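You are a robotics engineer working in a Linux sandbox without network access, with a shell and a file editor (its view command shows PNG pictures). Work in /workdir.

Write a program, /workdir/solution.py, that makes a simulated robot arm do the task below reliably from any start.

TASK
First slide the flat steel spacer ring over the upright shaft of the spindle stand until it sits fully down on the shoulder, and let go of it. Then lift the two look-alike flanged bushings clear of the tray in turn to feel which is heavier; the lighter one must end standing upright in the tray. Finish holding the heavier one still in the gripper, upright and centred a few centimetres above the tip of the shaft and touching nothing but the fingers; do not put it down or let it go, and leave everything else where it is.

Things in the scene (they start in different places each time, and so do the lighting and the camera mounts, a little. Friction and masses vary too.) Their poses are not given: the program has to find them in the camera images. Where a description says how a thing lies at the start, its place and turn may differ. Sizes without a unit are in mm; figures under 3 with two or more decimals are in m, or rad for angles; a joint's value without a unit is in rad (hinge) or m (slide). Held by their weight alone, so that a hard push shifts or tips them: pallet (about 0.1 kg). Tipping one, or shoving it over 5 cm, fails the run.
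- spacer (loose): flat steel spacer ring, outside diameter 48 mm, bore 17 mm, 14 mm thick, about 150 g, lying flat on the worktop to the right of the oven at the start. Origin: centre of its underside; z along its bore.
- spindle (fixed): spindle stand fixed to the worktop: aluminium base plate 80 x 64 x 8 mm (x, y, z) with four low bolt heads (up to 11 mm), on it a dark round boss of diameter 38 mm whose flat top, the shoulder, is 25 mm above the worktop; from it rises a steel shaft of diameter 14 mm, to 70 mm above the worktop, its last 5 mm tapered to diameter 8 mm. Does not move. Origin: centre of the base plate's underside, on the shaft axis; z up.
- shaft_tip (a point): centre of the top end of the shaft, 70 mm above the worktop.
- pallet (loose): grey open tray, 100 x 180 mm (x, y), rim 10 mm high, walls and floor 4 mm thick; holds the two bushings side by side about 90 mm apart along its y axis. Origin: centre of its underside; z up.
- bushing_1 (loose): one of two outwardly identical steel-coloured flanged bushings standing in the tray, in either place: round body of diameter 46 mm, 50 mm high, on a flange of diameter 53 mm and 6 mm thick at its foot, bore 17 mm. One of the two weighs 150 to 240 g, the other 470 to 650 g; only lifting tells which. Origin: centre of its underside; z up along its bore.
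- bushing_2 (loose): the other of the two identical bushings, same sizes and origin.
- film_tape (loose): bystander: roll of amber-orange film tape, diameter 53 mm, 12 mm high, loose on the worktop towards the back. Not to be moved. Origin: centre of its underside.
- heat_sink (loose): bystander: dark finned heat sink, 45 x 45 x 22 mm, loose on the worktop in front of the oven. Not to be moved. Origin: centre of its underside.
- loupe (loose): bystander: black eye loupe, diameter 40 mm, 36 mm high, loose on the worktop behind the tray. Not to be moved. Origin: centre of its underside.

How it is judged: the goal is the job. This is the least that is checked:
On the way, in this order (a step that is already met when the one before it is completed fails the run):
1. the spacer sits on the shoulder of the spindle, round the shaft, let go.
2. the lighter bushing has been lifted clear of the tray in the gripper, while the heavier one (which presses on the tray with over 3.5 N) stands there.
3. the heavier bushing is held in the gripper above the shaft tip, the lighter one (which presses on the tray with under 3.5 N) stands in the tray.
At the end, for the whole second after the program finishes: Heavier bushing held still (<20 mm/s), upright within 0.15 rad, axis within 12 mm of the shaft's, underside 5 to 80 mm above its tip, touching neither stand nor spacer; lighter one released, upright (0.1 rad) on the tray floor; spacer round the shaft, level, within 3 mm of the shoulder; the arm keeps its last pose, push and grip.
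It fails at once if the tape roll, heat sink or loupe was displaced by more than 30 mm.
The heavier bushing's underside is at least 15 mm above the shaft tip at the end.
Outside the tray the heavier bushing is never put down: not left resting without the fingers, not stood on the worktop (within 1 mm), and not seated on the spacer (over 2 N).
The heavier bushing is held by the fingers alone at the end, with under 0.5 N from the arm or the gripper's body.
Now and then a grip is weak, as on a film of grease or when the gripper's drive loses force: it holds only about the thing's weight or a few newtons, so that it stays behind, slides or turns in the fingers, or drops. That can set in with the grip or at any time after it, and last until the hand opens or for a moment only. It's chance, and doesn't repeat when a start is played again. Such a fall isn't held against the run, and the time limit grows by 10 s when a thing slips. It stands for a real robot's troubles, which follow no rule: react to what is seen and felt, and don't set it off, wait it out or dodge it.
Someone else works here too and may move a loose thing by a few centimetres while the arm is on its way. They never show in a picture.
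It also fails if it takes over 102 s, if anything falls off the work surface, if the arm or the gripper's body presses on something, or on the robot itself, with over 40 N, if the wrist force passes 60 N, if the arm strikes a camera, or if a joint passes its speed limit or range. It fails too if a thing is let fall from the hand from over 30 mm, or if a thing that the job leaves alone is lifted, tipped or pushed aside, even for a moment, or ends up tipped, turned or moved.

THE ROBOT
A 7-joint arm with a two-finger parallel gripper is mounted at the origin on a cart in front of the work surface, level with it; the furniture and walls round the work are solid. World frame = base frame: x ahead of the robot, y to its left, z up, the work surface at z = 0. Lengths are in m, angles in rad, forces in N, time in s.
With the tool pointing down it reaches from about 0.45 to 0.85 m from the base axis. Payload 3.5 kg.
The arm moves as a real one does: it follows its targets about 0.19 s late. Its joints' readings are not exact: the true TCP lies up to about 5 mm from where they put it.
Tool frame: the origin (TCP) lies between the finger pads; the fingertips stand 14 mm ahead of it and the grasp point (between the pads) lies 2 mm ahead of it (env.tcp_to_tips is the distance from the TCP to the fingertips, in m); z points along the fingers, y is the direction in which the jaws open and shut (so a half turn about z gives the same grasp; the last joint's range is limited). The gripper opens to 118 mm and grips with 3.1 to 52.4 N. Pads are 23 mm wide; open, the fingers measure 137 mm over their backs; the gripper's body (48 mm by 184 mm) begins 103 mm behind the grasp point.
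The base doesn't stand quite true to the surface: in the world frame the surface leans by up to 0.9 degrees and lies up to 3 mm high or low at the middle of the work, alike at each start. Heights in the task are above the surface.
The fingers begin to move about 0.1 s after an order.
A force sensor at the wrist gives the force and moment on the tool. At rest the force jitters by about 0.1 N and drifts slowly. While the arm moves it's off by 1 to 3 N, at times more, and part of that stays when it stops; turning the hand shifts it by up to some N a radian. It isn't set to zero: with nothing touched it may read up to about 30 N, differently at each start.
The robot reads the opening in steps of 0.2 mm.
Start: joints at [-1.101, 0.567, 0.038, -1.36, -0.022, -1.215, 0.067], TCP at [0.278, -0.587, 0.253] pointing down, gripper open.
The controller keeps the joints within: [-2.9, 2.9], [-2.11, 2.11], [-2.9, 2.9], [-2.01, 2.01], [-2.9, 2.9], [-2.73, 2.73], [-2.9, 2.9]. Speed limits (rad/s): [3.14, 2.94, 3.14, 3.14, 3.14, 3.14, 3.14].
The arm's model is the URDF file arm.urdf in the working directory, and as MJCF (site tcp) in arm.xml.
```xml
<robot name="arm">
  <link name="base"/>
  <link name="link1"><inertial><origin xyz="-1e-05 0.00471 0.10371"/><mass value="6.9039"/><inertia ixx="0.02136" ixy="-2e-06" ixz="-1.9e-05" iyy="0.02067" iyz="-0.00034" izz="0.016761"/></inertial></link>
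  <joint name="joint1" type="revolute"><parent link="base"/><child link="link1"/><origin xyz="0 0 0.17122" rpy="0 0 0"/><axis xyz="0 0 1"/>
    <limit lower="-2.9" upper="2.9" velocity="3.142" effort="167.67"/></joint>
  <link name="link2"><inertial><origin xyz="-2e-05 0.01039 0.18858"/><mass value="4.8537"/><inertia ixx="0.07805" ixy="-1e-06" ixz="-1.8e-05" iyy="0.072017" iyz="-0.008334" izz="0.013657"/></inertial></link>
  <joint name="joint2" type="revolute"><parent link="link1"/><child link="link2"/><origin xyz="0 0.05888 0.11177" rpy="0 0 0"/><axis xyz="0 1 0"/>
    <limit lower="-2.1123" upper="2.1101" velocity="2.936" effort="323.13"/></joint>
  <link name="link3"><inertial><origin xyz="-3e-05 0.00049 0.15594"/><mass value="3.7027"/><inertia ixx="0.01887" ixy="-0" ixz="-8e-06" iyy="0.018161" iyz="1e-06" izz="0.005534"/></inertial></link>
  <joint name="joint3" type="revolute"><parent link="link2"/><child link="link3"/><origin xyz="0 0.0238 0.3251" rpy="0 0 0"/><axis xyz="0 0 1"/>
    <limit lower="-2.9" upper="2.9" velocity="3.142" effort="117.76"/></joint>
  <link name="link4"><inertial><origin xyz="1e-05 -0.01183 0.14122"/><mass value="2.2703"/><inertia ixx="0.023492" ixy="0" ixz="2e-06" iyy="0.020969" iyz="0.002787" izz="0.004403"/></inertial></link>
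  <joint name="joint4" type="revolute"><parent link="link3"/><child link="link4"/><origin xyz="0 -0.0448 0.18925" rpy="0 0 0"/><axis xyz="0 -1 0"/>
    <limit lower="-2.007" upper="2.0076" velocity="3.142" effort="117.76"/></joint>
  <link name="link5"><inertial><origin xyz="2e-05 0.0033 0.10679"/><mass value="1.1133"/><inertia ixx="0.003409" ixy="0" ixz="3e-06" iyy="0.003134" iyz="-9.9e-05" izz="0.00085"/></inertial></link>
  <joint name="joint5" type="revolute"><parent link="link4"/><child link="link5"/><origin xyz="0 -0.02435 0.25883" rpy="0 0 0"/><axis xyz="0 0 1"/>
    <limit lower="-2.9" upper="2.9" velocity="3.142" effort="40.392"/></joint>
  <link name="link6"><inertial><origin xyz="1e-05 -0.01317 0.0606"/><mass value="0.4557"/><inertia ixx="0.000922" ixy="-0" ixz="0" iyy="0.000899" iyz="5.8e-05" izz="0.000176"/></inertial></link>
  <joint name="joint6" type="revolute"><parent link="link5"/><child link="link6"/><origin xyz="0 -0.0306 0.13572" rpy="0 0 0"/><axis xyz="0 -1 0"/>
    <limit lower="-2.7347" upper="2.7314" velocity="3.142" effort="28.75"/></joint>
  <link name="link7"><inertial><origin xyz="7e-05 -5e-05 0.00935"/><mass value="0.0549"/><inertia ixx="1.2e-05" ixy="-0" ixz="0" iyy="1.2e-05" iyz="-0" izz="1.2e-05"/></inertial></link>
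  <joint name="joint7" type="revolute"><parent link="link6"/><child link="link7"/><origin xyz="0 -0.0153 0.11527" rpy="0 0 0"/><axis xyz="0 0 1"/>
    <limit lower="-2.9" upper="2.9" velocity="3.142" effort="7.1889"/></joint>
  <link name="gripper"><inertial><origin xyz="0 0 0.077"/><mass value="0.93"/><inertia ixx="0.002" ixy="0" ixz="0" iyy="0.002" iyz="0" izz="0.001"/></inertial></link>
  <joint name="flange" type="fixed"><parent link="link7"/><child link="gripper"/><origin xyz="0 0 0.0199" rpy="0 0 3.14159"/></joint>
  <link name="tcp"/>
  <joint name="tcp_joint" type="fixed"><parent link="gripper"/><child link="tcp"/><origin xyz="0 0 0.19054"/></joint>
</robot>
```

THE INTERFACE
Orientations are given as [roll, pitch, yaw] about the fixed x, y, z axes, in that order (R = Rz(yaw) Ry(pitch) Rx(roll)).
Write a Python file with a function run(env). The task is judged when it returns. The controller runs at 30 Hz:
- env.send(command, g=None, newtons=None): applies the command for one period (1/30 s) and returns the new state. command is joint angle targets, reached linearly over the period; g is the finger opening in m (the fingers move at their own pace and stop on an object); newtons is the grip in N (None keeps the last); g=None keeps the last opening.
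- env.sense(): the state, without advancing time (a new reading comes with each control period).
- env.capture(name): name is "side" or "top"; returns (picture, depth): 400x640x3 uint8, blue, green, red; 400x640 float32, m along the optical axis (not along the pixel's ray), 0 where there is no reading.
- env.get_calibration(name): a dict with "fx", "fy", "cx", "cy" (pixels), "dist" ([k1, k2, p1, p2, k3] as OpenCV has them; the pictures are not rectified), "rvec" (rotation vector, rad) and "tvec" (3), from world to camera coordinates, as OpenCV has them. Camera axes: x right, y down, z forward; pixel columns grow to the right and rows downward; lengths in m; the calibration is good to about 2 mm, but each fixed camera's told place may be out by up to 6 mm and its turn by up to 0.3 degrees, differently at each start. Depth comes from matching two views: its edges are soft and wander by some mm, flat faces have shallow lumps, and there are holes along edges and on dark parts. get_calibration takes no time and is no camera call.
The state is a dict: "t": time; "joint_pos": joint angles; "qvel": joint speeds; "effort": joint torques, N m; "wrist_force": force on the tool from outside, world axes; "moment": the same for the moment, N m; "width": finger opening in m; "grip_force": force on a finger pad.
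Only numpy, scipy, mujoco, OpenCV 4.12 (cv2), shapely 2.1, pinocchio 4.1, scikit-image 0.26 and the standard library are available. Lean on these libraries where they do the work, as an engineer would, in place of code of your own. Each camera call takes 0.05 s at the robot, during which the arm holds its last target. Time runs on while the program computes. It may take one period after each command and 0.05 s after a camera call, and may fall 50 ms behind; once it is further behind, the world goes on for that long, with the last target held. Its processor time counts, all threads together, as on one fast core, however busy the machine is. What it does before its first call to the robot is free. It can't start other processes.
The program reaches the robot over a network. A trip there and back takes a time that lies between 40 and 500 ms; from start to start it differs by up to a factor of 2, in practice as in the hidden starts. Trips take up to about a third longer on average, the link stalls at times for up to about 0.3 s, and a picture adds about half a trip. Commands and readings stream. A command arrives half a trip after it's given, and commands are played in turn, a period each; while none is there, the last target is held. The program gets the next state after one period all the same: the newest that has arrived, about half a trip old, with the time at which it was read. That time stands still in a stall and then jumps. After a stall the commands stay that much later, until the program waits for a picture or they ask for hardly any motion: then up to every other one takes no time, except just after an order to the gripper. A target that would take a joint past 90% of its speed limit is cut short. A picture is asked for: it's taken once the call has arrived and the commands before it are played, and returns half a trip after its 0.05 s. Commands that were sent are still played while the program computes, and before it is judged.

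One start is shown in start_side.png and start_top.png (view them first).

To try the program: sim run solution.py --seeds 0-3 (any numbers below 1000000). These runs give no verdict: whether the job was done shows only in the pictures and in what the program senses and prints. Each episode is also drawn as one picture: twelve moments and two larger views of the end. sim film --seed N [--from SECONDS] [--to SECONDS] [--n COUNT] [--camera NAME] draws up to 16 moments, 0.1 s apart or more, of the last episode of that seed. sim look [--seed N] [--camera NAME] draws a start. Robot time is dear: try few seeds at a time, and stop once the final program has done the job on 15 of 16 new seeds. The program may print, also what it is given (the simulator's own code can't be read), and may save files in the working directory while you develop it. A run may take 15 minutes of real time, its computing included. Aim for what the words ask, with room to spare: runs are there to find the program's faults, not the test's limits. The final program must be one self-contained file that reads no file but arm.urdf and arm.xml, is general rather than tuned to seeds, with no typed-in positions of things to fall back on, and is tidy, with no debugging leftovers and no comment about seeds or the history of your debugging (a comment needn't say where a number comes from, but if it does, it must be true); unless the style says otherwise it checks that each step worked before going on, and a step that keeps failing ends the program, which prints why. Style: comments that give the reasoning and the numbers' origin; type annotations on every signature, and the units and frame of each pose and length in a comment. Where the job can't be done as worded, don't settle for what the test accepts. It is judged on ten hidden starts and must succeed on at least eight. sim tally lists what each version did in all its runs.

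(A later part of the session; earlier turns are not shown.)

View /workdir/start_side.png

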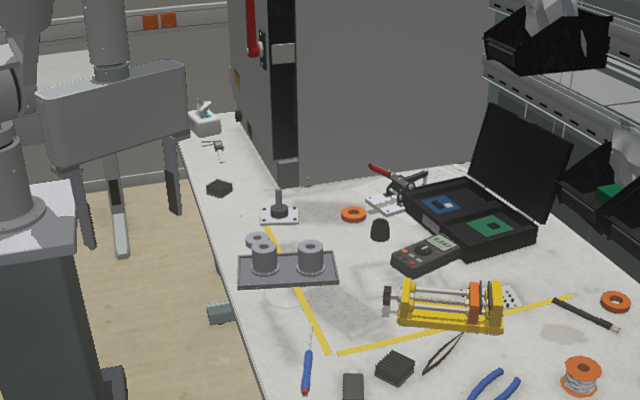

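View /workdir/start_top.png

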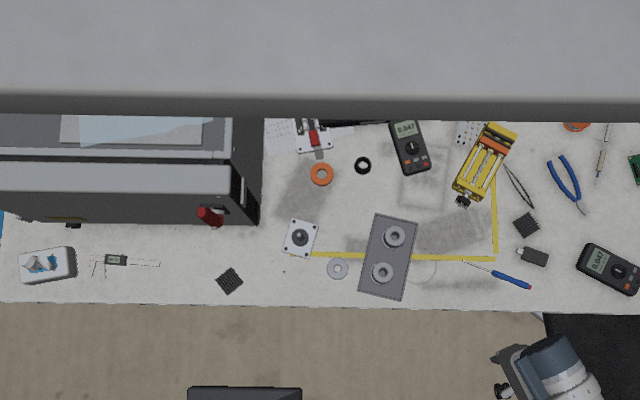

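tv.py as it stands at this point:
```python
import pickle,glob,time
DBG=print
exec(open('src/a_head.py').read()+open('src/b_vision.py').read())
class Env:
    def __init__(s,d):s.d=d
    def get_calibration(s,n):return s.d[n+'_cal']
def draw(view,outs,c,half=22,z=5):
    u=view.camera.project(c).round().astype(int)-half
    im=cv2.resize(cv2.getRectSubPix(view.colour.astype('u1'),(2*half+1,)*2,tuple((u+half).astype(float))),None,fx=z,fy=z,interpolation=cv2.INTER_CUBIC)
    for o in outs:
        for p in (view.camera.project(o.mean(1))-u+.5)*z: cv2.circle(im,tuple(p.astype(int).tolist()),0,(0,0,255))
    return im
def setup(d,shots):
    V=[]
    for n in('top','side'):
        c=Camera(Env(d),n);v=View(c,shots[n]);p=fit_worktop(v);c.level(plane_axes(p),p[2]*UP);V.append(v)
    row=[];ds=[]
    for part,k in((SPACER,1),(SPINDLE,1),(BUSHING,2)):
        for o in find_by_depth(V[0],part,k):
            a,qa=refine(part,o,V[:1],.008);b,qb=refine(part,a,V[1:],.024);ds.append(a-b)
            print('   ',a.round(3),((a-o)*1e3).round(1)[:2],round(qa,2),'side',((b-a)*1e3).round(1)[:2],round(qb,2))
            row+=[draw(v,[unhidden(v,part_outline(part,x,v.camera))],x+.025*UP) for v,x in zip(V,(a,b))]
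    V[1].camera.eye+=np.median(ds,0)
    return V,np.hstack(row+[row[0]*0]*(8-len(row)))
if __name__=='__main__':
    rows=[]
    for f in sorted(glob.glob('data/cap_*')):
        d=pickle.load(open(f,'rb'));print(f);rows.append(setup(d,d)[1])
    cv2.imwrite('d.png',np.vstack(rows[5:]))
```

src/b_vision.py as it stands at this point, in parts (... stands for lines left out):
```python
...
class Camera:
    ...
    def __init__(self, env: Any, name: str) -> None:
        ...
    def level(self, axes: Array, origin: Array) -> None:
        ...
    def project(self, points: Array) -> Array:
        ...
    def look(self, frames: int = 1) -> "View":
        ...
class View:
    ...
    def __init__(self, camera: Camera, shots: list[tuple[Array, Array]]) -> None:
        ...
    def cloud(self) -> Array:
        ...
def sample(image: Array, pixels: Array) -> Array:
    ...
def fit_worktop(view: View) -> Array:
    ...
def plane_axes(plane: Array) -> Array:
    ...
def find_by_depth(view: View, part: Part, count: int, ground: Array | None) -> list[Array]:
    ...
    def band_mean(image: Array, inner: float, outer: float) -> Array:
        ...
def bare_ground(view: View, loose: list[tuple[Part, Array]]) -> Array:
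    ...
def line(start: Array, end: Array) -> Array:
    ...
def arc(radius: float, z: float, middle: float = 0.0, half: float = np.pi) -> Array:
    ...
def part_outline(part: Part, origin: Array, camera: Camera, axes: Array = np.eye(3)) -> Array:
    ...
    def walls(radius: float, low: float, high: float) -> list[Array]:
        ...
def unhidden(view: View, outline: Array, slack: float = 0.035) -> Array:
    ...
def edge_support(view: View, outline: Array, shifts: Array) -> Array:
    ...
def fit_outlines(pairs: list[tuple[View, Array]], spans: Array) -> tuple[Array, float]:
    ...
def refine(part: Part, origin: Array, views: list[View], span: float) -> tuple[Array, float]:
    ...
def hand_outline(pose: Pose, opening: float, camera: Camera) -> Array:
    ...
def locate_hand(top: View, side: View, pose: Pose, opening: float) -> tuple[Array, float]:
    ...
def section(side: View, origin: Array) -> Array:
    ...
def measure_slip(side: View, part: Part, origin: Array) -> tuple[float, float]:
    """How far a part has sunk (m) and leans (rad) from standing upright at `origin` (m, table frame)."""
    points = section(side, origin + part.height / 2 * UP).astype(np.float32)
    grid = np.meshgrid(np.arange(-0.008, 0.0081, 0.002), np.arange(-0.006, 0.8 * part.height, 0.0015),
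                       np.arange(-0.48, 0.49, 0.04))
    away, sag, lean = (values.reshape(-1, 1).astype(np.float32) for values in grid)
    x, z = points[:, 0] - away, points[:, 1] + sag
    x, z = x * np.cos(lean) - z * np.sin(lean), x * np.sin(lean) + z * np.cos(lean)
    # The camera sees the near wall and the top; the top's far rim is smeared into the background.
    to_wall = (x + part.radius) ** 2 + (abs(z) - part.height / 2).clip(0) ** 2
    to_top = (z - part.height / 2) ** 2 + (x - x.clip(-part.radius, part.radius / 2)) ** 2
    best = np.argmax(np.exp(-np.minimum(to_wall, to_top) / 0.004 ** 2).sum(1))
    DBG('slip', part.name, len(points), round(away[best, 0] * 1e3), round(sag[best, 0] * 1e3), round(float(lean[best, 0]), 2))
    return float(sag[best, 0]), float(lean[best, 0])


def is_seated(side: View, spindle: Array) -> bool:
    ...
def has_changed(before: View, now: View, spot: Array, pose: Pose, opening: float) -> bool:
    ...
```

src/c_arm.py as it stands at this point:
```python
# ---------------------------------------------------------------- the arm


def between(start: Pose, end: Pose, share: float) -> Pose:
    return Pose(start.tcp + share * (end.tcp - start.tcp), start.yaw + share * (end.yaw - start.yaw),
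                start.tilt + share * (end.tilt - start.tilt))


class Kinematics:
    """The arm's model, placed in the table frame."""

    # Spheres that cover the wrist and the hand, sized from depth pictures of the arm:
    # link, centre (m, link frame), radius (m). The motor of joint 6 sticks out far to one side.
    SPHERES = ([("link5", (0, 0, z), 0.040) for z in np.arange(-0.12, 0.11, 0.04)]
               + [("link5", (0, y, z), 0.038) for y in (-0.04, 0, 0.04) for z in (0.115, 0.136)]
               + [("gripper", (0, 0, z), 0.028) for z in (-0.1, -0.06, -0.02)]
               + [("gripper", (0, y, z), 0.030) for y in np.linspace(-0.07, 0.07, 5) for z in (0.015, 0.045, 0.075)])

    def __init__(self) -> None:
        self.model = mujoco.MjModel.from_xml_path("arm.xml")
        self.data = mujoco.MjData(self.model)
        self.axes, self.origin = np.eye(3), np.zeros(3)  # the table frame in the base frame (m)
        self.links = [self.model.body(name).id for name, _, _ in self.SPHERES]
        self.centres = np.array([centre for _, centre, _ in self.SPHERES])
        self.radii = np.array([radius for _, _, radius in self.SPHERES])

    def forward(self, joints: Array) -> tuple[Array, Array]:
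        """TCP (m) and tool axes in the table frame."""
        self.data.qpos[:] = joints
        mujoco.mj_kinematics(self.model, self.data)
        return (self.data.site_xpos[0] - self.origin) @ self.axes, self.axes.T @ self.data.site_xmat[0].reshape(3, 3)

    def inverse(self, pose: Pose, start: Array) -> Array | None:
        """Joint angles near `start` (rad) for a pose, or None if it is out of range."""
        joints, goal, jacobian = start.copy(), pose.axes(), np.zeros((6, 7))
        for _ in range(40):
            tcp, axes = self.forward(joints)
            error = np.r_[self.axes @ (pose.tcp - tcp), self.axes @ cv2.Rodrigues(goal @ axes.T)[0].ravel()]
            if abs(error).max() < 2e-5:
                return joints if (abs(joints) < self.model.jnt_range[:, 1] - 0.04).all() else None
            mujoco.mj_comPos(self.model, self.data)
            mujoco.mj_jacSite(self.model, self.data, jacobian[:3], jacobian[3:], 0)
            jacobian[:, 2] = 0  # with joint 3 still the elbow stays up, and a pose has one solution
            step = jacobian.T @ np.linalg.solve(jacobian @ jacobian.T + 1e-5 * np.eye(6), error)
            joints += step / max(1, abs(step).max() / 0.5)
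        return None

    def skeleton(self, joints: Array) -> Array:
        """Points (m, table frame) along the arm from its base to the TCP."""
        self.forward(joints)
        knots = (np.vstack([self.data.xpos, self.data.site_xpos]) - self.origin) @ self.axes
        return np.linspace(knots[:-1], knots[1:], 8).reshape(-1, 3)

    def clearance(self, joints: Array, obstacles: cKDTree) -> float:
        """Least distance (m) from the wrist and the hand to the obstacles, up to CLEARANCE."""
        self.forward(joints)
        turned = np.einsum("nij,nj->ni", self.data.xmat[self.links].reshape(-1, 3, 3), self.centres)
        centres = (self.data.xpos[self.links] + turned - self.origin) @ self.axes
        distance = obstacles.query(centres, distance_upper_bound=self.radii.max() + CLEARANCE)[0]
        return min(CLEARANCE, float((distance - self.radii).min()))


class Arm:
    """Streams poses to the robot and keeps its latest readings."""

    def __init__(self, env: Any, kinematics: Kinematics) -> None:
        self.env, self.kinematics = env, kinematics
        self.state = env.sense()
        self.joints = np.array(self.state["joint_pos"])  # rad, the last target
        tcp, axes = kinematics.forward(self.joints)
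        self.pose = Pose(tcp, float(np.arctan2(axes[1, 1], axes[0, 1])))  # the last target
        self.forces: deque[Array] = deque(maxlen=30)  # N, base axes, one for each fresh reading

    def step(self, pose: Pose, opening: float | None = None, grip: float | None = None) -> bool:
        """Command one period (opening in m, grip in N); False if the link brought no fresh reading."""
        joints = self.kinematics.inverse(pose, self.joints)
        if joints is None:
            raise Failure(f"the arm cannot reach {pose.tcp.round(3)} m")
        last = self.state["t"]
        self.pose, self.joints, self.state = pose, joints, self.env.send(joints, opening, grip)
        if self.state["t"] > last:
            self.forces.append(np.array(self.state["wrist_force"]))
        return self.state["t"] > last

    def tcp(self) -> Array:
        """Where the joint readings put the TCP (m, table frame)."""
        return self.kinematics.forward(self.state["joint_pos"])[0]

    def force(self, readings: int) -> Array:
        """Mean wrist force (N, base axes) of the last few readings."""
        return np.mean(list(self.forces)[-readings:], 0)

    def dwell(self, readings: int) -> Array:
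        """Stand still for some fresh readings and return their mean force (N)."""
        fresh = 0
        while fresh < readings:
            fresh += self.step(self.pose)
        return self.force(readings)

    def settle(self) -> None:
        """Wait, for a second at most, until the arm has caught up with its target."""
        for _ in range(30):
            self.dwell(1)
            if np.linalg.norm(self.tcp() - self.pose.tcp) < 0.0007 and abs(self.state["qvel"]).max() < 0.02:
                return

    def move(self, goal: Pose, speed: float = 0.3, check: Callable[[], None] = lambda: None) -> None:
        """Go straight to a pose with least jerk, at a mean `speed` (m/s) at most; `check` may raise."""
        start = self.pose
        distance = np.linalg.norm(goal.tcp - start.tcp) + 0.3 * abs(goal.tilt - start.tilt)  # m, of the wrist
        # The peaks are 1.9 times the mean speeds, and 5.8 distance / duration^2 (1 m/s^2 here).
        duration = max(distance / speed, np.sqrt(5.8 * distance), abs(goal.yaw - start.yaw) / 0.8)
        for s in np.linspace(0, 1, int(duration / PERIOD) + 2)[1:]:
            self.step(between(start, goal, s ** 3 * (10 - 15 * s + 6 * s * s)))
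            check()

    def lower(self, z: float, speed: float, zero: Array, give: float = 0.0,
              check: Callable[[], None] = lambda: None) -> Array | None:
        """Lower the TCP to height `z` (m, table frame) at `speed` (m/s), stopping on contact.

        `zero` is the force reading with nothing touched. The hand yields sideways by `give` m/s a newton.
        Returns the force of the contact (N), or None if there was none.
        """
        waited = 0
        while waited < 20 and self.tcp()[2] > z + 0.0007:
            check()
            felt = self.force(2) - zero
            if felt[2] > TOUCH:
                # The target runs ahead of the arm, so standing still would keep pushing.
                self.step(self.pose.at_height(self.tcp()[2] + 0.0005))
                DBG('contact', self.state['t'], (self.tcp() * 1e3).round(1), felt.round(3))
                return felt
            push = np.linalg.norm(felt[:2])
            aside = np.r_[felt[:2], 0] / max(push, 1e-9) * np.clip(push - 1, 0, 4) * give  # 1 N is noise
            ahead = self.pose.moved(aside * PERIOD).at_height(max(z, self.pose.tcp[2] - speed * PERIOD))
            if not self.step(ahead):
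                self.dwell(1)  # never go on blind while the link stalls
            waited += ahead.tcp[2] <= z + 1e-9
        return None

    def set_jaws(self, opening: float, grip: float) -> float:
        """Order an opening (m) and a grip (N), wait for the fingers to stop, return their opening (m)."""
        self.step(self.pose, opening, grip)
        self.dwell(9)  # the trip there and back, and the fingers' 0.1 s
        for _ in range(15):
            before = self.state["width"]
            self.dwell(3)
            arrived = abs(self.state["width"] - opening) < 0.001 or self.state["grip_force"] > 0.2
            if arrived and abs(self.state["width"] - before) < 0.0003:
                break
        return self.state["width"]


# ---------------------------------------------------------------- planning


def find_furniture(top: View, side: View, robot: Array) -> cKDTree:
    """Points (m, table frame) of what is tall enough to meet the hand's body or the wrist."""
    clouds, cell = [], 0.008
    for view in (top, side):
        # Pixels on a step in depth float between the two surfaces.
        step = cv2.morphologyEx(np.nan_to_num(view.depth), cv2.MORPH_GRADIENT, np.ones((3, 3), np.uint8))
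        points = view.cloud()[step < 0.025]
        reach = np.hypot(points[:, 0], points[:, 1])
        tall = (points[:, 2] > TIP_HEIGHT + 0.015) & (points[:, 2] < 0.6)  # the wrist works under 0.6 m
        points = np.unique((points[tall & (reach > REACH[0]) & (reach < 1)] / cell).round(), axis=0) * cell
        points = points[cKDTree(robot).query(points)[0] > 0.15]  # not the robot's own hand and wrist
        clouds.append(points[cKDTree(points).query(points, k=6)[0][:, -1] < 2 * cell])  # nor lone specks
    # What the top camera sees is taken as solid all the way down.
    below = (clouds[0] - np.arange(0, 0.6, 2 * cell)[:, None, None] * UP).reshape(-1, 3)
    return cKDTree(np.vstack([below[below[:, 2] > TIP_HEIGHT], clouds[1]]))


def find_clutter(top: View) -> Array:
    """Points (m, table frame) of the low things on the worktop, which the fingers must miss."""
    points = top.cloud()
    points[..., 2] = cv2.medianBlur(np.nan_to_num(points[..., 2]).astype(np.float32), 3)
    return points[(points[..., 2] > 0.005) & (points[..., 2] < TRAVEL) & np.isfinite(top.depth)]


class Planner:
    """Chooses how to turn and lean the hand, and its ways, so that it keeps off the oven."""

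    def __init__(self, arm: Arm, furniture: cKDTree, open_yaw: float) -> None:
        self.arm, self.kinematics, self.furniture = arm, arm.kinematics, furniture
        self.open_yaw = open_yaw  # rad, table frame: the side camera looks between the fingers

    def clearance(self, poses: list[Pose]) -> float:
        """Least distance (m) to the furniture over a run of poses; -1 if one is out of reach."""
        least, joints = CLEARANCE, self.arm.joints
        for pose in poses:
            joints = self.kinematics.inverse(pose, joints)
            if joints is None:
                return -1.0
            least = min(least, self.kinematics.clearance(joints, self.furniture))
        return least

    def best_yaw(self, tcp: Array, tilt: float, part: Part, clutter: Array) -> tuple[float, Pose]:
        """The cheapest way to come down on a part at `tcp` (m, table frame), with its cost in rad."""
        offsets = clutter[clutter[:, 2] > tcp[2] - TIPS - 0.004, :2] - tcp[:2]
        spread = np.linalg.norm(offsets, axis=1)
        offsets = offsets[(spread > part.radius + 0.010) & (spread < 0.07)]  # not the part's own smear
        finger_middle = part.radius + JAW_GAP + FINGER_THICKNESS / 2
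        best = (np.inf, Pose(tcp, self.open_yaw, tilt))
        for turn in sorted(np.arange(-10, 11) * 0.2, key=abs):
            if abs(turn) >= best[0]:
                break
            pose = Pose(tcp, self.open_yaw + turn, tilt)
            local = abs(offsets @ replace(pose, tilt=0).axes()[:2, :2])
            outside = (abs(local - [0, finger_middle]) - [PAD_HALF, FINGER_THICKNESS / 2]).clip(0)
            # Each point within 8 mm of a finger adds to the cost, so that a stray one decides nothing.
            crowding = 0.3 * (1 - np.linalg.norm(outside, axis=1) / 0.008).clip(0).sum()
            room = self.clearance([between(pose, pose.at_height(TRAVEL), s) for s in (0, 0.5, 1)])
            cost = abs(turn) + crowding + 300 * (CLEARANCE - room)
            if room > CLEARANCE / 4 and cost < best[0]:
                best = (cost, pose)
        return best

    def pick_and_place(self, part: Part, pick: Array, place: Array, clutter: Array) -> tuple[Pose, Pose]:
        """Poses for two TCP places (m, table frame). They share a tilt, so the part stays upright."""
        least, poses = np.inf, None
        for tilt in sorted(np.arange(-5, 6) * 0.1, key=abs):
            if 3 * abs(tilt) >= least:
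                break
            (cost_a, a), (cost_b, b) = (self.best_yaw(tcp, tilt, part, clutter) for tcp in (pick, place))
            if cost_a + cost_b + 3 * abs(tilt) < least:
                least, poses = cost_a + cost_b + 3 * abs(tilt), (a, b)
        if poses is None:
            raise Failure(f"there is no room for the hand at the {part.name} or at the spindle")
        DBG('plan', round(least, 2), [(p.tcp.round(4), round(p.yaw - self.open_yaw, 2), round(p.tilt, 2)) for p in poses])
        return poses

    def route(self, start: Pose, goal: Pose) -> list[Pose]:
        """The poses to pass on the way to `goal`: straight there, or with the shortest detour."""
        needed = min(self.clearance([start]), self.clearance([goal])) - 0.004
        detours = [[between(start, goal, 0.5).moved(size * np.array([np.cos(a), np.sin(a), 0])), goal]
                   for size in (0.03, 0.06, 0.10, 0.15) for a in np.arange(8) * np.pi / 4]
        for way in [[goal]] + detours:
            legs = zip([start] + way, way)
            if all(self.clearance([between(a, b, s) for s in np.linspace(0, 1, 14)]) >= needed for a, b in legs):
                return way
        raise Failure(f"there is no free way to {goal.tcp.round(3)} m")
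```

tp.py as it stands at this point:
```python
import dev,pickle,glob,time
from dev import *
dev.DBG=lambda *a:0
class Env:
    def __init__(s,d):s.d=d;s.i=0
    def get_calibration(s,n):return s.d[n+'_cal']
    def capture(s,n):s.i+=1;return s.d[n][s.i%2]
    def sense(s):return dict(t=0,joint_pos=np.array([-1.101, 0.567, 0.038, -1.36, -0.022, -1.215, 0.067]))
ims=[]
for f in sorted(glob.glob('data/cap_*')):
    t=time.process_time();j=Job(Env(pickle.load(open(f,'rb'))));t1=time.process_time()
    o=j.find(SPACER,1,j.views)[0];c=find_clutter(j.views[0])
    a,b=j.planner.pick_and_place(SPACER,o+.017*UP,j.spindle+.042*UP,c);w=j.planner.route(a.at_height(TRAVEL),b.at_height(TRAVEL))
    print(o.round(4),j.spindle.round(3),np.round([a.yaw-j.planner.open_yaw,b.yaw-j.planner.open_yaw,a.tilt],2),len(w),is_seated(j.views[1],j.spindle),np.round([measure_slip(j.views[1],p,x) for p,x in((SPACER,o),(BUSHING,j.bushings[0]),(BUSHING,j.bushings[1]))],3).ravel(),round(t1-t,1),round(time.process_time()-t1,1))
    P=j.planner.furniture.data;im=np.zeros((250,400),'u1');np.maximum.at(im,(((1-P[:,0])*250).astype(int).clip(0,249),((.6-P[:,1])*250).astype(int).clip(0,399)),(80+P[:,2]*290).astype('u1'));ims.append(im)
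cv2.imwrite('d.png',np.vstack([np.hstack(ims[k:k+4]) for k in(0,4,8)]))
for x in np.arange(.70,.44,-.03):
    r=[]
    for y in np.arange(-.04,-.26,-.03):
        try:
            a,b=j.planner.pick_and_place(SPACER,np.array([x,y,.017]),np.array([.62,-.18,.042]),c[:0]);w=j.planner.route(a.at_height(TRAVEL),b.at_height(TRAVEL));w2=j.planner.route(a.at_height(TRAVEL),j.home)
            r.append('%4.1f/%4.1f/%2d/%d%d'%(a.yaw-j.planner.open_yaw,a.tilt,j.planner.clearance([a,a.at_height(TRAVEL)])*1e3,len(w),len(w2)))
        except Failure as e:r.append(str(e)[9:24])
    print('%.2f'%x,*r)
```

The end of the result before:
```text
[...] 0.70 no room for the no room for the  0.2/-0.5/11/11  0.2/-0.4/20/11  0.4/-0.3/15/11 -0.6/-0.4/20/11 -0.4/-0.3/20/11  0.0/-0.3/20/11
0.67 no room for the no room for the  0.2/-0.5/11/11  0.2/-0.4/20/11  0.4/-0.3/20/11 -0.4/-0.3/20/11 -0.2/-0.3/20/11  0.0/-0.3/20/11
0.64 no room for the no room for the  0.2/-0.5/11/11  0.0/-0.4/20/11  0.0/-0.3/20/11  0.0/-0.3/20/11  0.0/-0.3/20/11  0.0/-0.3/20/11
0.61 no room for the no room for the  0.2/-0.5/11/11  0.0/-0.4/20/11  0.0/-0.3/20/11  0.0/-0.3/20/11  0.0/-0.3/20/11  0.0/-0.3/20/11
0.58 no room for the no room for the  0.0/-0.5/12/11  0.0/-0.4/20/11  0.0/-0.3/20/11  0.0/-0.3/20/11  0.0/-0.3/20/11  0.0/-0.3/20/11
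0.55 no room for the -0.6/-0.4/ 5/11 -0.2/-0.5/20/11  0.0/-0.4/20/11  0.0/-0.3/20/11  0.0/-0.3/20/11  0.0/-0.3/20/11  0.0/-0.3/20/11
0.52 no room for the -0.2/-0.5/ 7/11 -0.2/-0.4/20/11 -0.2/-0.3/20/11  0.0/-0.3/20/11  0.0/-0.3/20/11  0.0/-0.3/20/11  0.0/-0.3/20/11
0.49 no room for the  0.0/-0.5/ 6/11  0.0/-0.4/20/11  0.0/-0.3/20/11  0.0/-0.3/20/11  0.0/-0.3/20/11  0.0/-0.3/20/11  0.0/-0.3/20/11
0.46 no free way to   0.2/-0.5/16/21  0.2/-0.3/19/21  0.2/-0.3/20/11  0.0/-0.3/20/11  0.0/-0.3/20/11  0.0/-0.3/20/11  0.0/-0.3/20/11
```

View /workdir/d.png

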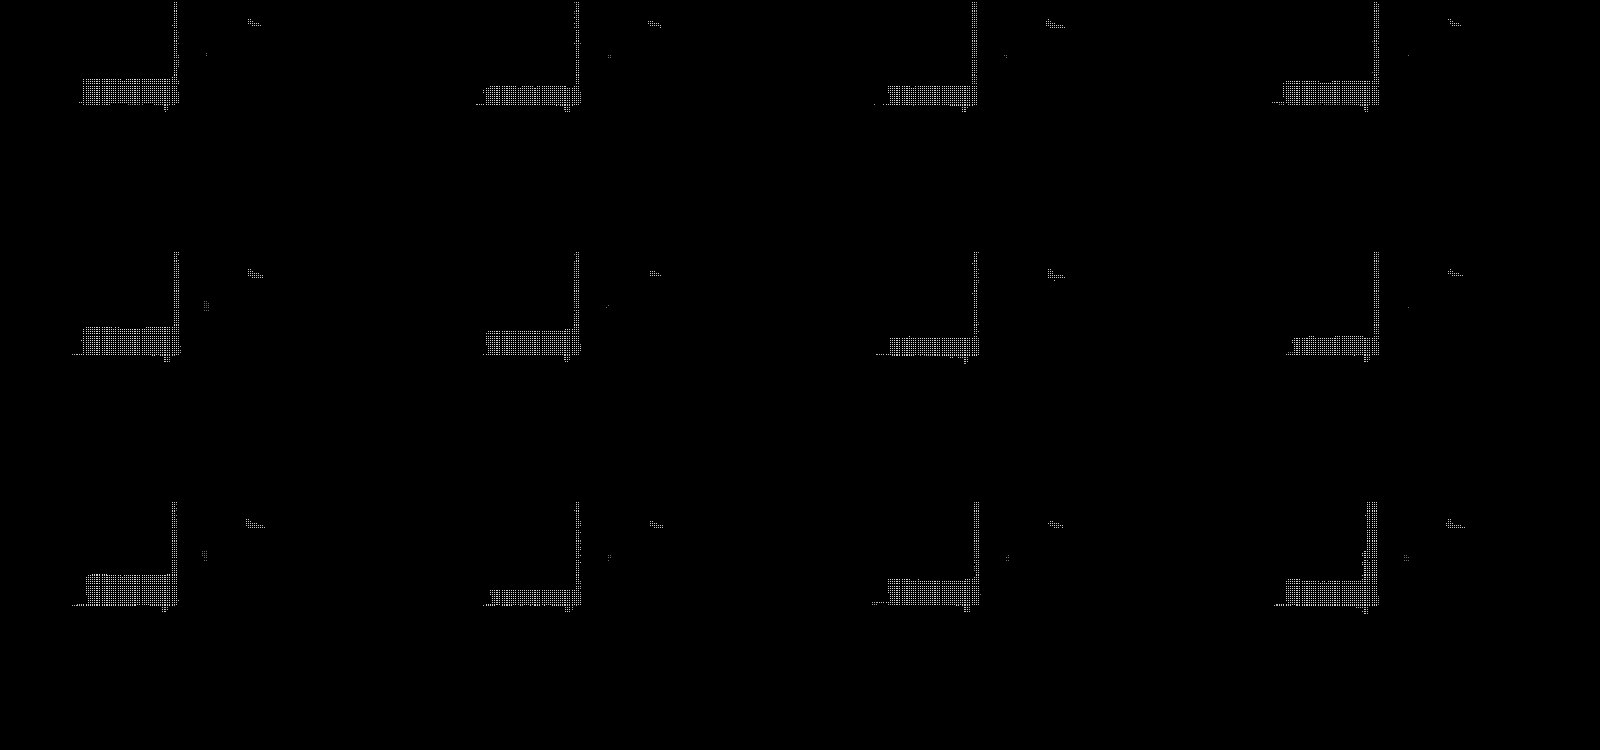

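```bash
cd /workdir; python - <<'E'
s=open('src/b_vision.py').read()
s=s.replace("part.height / 2 * UP).astype(np.float32)\n    grid","part.height / 2 * UP).astype(np.float32)\n    points = points[::len(points) // 300 + 1]\n    grid")
s=s.replace("np.arange(-0.006, 0.8 * part.height, 0.0015)","np.arange(-0.004, 0.8 * part.height + 0.002, 0.002)").replace("np.arange(-0.48, 0.49, 0.04)","np.arange(-0.4, 0.53, 0.04)")
s=s.replace("    return float(sag[best, 0]), float(lean[best, 0])","    # The bore and the smear make the top droop: upright parts in sample pictures read 2.5 mm and 0.07 rad.\n    return float(sag[best, 0]) - 0.0025, float(lean[best, 0]) - 0.07")
open('src/b_vision.py','w').write(s)
s=open('src/c_arm.py').read()
s=s.replace("def inverse(self, pose: Pose, start: Array)","def inverse(self, pose: Pose, start: Array, margin: float)").replace("or None if it is out of range.","or None unless `margin` (rad) inside their ranges.").replace("[:, 1] - 0.04)","[:, 1] - margin)").replace("inverse(pose, self.joints)","inverse(pose, self.joints, 0.006)").replace("inverse(pose, joints)","inverse(pose, joints, 0.03)  # leaves a few mm for corrections by feel").replace("np.arange(-5, 6) * 0.1","np.arange(-8, 9) * 0.07")
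open('src/c_arm.py','w').write(s)
E
cat src/*.py > dev.py; sed -i 's/\[.62,-.18,.042\]/[.57,-.23,.042]/; s/np.arange(-.04,-.26,-.03)/np.arange(-.04,-.19,-.02)/' tp.py; python tp.py; cat > r.sh <<'E'
sim run ${2:-dev.py} --seeds $1 | grep -v 'misfit\|drawn' | sed 's/np.float64//g; s/array//g; s/(forces smoothed.*limit)//'
E
sh r.sh 0-1 & sh r.sh 6-7; wait
```

```text
[ 0.6025 -0.149   0.    ] [ 0.506 -0.162 -0.   ] [ 0.    0.   -0.35] 1 False [-0.   -0.03 -0.    0.01 -0.    0.05] 1.4 1.5
[ 0.5288 -0.1225  0.    ] [ 0.589 -0.208 -0.   ] [ 0.    0.   -0.35] 1 False [-0.   -0.03 -0.   -0.03 -0.   -0.03] 1.6 1.4
[ 0.57   -0.1912  0.    ] [ 0.681 -0.16  -0.   ] [ 0.    0.   -0.28] 1 False [ 0.002 -0.07   0.002 -0.03   0.004  0.05 ] 1.5 1.4
[ 0.576 -0.235  0.   ] [ 0.465 -0.195 -0.   ] [ 0.    0.   -0.07] 1 False [ 0.002  0.01  -0.002 -0.03  -0.    -0.03 ] 1.4 1.0
[ 0.5457 -0.196   0.    ] [ 0.648 -0.24  -0.   ] [ 0.    0.   -0.21] 1 False [-0.    -0.07  -0.     0.01   0.002  0.01 ] 1.4 1.1
[ 0.587 -0.292  0.   ] [ 0.499 -0.177 -0.   ] [ 0.    0.   -0.14] 1 False [-0.    -0.07  -0.002  0.05  -0.     0.01 ] 1.5 0.9
[ 0.5525 -0.2057  0.    ] [ 0.487 -0.069 -0.   ] [ 0.   -0.2  -0.56] 1 False [ 0.002  0.01  -0.     0.01  -0.     0.01 ] 1.5 1.6
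[ 0.539 -0.287  0.   ] [ 0.482 -0.126 -0.   ] [ 0.    0.   -0.21] 1 False [-0.     0.01  -0.     0.01   0.002  0.09 ] 1.5 0.9
[ 0.5433 -0.2813  0.    ] [ 0.531 -0.133 -0.   ] [ 0.   -0.2  -0.28] 1 False [-0.    0.09 -0.   -0.03 -0.    0.01] 1.4 1.0
[ 0.6382 -0.3162  0.    ] [ 0.461 -0.243 -0.   ] [0. 0. 0.] 1 False [ 0.002 -0.03   0.002  0.01  -0.     0.01 ] 1.4 0.9
[ 0.6022 -0.193   0.    ] [ 0.497 -0.146 -0.   ] [ 0.    0.   -0.21] 2 False [-0.    0.01 -0.    0.01 -0.   -0.03] 1.6 1.2
[ 0.4662 -0.2775  0.    ] [ 0.511 -0.174 -0.   ] [ 0.    0.   -0.21] 1 False [-0.002 -0.03  -0.002  0.01   0.002  0.05 ] 1.4 1.3
[ 0.6002 -0.1398  0.    ] [ 0.477 -0.146 -0.   ] [ 0.    0.   -0.35] 1 False [ 0.002 -0.07  -0.002 -0.03   0.002 -0.03 ] 1.6 1.3
0.70 no room for the no room for the no room for the  0.2/-0.6/17/11  0.2/-0.4/20/11  0.2/-0.4/19/11  0.6/-0.4/15/11 -0.6/-0.4/20/11
0.67 no room for the no room for the no room for the  0.2/-0.6/17/11  0.2/-0.4/20/11  0.2/-0.4/20/11  0.6/-0.4/20/11 -0.4/-0.3/20/11
0.64 no room for the no room for the no room for the  0.2/-0.6/17/11  0.2/-0.4/20/11  0.0/-0.4/20/11  0.0/-0.3/20/11  0.0/-0.3/20/11
0.61 no room for the no room for the no room for the  0.2/-0.6/17/11  0.2/-0.4/20/11  0.0/-0.4/20/11  0.0/-0.4/20/11  0.0/-0.3/20/11
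0.58 no room for the no room for the -0.6/-0.6/ 8/11  0.0/-0.6/18/11  0.0/-0.4/20/11  0.0/-0.4/20/11  0.0/-0.3/20/11  0.0/-0.3/20/11
0.55 no room for the -0.4/-0.6/ 5/11 -0.6/-0.5/20/11 -0.4/-0.4/20/11  0.0/-0.4/20/11  0.0/-0.4/20/11  0.0/-0.3/20/11  0.0/-0.2/19/11
0.52 no room for the no room for the -0.4/-0.4/20/11 -0.4/-0.4/20/11  0.0/-0.4/20/11 -0.2/-0.3/20/11  0.0/-0.3/20/11  0.0/-0.2/20/11
0.49 no room for the no room for the -0.2/-0.4/20/11 -0.2/-0.3/19/11  0.0/-0.3/19/11 -0.2/-0.2/20/11 -0.2/-0.1/20/11  0.0/-0.1/20/11
0.46 no free way to   0.0/-0.6/20/11  0.0/-0.5/20/11  0.2/-0.4/20/11  0.2/-0.3/20/11  0.2/-0.2/20/11  0.2/-0.1/20/11  0.0/-0.1/20/11
seed 6: ran (50.62 s, 0.98 s of it while the program computed)
  peaks : {'wrist_N': 27.03, 'joint_speed': 0.46}
  printed:
        . hand [-0.3 -1.6  4.7] [ 1.7 -3.  -0.2] 0.6
      4.5 s  the cameras see the hand [ 1.3 -4.6  4.5] mm from its readings
        . seated 0
        . plan 0.42 [(([ 0.587, -0.292,  0.017]), (0.0), (-0.14)), (([ 0.4992, -0.1771,  0.042 ]), (0.0), (-0.14))]
        . changed 20 0
        . slip spacer 179 2 4 0.08
        . contact 20.675 [ 499.3 -176.4   44.5] [-0.692  0.679  6.003]
        . thread [0.1 0.7] underside 26.0
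        . seated 46
     22.1 s  the spacer sits on the shoulder
        . plan 0.21 [(([ 0.4915, -0.4086,  0.032 ]), (0.0), (-0.07)), (([ 0.4992, -0.1771,  0.133 ]), (0.0), (-0.07))]
        . changed 27 0
        . slip bushing 243 6 0 -0.0
     32.3 s  the bushing at [ 0.492 -0.409] m weighs 2.0 N
        . contact 34.6083 [ 491.6 -408.6   32. ] [-0.058  0.662  8.215]
        . slip bushing 286 4 0 0.08
        . plan 0.21 [(([ 0.5778, -0.4167,  0.032 ]), (0.0), (-0.07)), (([ 0.4992, -0.1771,  0.133 ]), (0.0), (-0.07))]
        . changed 16 0
        . slip bushing 241 4 2 -0.04
     45.9 s  the bushing at [ 0.578 -0.417] m weighs 6.2 N
        . slip bushing 181 4 4 0.04
     49.2 s  holding the heavier bushing 33 mm above the shaft tip
    data/run_06677.pkl
seed 7: ran (64.54 s, 1.08 s of it while the program computed)
  peaks : {'wrist_N': 27.97, 'joint_speed': 0.47}
  printed:
        . hand [0.1 0.5 3.7] [ 1.9 -2.   0.3] 0.74
      4.6 s  the cameras see the hand [ 2.  -1.6  4. ] mm from its readings
        . seated 0
        . plan 0.63 [(([ 0.539, -0.287,  0.017]), (0.0), (-0.21)), (([ 0.4816, -0.1262,  0.042 ]), (0.0), (-0.21))]
        . changed 55 0
     11.3 s  the grip on the spacer is only 8 N; gripping anew
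        . slip spacer 161 4 2 0.04
        . contact 21.875 [ 481.3 -123.9   44.7] [-0.694 -0.242  7.533]
        . thread [-0.3  2.3] underside 25.6
        . seated 51
     23.2 s  the spacer sits on the shoulder
        . plan 0.2 [(([ 0.4946, -0.3938,  0.032 ]), (0.0), (0.0)), (([ 0.4816, -0.1262,  0.133 ]), (-0.2), (0.0))]
        . changed 53 0
        . slip bushing 235 2 2 0.04
     33.3 s  the bushing at [ 0.495 -0.394] m weighs 5.2 N
        . contact 35.6417 [ 494.8 -393.7   32. ] [-0.566  0.436  7.681]
        . slip bushing 265 2 2 0.08
        . plan 0.2 [(([ 0.5868, -0.3943,  0.032 ]), (0.0), (0.0)), (([ 0.4816, -0.1262,  0.133 ]), (-0.2), (0.0))]
        . changed 22 0
        . slip bushing 223 2 4 -0.04
     46.5 s  the bushing at [ 0.587 -0.394] m weighs 2.3 N
        . contact 48.9917 [ 586.6 -394.6   31.9] [-0.363  0.296  3.653]
        . slip bushing 252 0 4 0.12
        . plan 0.2 [(([ 0.4946, -0.3938,  0.032 ]), (0.0), (0.0)), (([ 0.4816, -0.1262,  0.133 ]), (-0.2), (0.0))]
        . changed 98 24
        . slip bushing 237 4 2 0.04
        . slip bushing 165 4 2 -0.04
     63.1 s  holding the heavier bushing 35 mm above the shaft tip
    data/run_91787.pkl
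2 run
seed 0: ran (66.82 s, 1.24 s of it while the program computed)
  peaks : {'wrist_N': 26.42, 'joint_speed': 0.46}
  printed:
        . hand [0.1 0.6 1.2] [ 3.8 -1.5  0.5] 0.77
      4.2 s  the cameras see the hand [ 3.9 -0.9  1.7] mm from its readings
        . seated 0
        . plan 0.21 [(([ 0.576, -0.235,  0.017]), (0.0), (-0.07)), (([ 0.4648, -0.1952,  0.042 ]), (0.0), (-0.07))]
        . changed 17 0
        . slip spacer 172 4 2 0.04
        . contact 15.8917 [ 464.8 -195.6   84.5] [-1.835 -3.04   3.217]
        . thread [-0.  -0.4] underside 66.7
        . contact 20.4667 [ 463.5 -197.4   43. ] [-0.799  0.576  8.827]
        . thread [-1.3 -2.2] underside 25.2
        . seated 54
     21.7 s  the spacer sits on the shoulder
        . plan 0.0 [(([ 0.5   , -0.4055,  0.032 ]), (0.0), (0.0)), (([ 0.4648, -0.1952,  0.133 ]), (0.0), (0.0))]
        . changed 96 29
     24.6 s  fetching the heavier bushing: the bushing or something beside it has been moved
        . plan 0.0 [(([ 0.5   , -0.4055,  0.032 ]), (0.0), (0.0)), (([ 0.4648, -0.1952,  0.133 ]), (0.0), (0.0))]
        . changed 47 0
        . slip bushing 244 6 2 0.04
     38.3 s  the bushing at [ 0.5   -0.405] m weighs 6.0 N
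        . contact 40.4667 [ 499.8 -405.8   32. ] [-0.533  0.815  3.763]
        . slip bushing 286 4 0 0.04
        . plan 0.0 [(([ 0.586 , -0.4288,  0.032 ]), (0.0), (0.0)), (([ 0.4648, -0.1952,  0.133 ]), (0.0), (0.0))]
        . changed 44 0
        . slip bushing 239 4 2 -0.0
     50.6 s  the bushing at [ 0.586 -0.429] m weighs 2.1 N
        . contact 53.0833 [ 586.1 -428.7   31.9] [-0.383  0.88   6.829]
        . slip bushing 272 2 0 0.04
        . plan 0.0 [(([ 0.5   , -0.4055,  0.032 ]), (0.0), (0.0)), (([ 0.4648, -0.1952,  0.133 ]), (0.0), (0.0))]
        . changed 55 0
        . slip bushing 243 6 2 0.04
        . slip bushing 190 4 4 -0.0
     65.4 s  holding the heavier bushing 33 mm above the shaft tip
    data/run_48151.pkl
seed 1: ran (69.47 s, 1.85 s of it while the program computed)
  peaks : {'wrist_N': 16.36, 'joint_speed': 0.52}
  printed:
        . hand [ 2.2  6.3 -0.3] [-6.8 -0.6  2.6] 0.66
      5.0 s  the cameras see the hand [-4.6  5.7  2.3] mm from its readings
        . seated 0
        . plan 0.84 [(([ 0.57  , -0.1912,  0.017 ]), (0.0), (-0.28)), (([ 0.6808, -0.1605,  0.042 ]), (0.0), (-0.28))]
        . changed 60 0
        . slip spacer 184 6 2 0.04
        . contact 20.8667 [ 680.5 -160.5   43.8] [-1.256 -0.664  7.225]
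        . thread [-0.3  0. ] underside 24.2
        . seated 42
     22.2 s  the spacer sits on the shoulder
        . plan 0.83 [(([ 0.5298, -0.3328,  0.032 ]), (0.0), (-0.21)), (([ 0.6808, -0.1605,  0.133 ]), (0.2), (-0.21))]
        . changed 49 0
        . slip bushing 221 4 4 -0.0
     32.1 s  the bushing at [ 0.53  -0.333] m weighs 6.0 N
        . contact 34.55 [ 529.7 -332.8   32. ] [-0.188 -0.07   4.79 ]
        . slip bushing 247 6 2 -0.0
        . plan 0.83 [(([ 0.6132, -0.3049,  0.032 ]), (0.0), (-0.21)), (([ 0.6808, -0.1605,  0.133 ]), (0.2), (-0.21))]
        . changed 42 0
        . slip bushing 217 4 2 -0.0
     45.3 s  the bushing at [ 0.613 -0.305] m weighs 2.3 N
        . contact 47.2 [ 613.3 -305.    35.1] [-0.682  0.308  3.578]
        . slip bushing 237 4 6 0.08
        . plan 0.83 [(([ 0.5298, -0.3328,  0.032 ]), (0.0), (-0.21)), (([ 0.6808, -0.1605,  0.133 ]), (0.2), (-0.21))]
        . changed 99 41
     51.0 s  fetching the heavier bushing: the bushing or something beside it has been moved
        . plan 0.83 [(([ 0.531 , -0.3332,  0.032 ]), (0.0), (-0.21)), (([ 0.6808, -0.1605,  0.133 ]), (0.2), (-0.21))]
        . changed 45 0
        . slip bushing 219 4 4 0.04
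        . slip bushing 186 4 2 -0.0
     68.0 s  holding the heavier bushing 35 mm above the shaft tip
    data/run_81746.pkl
2 run
```

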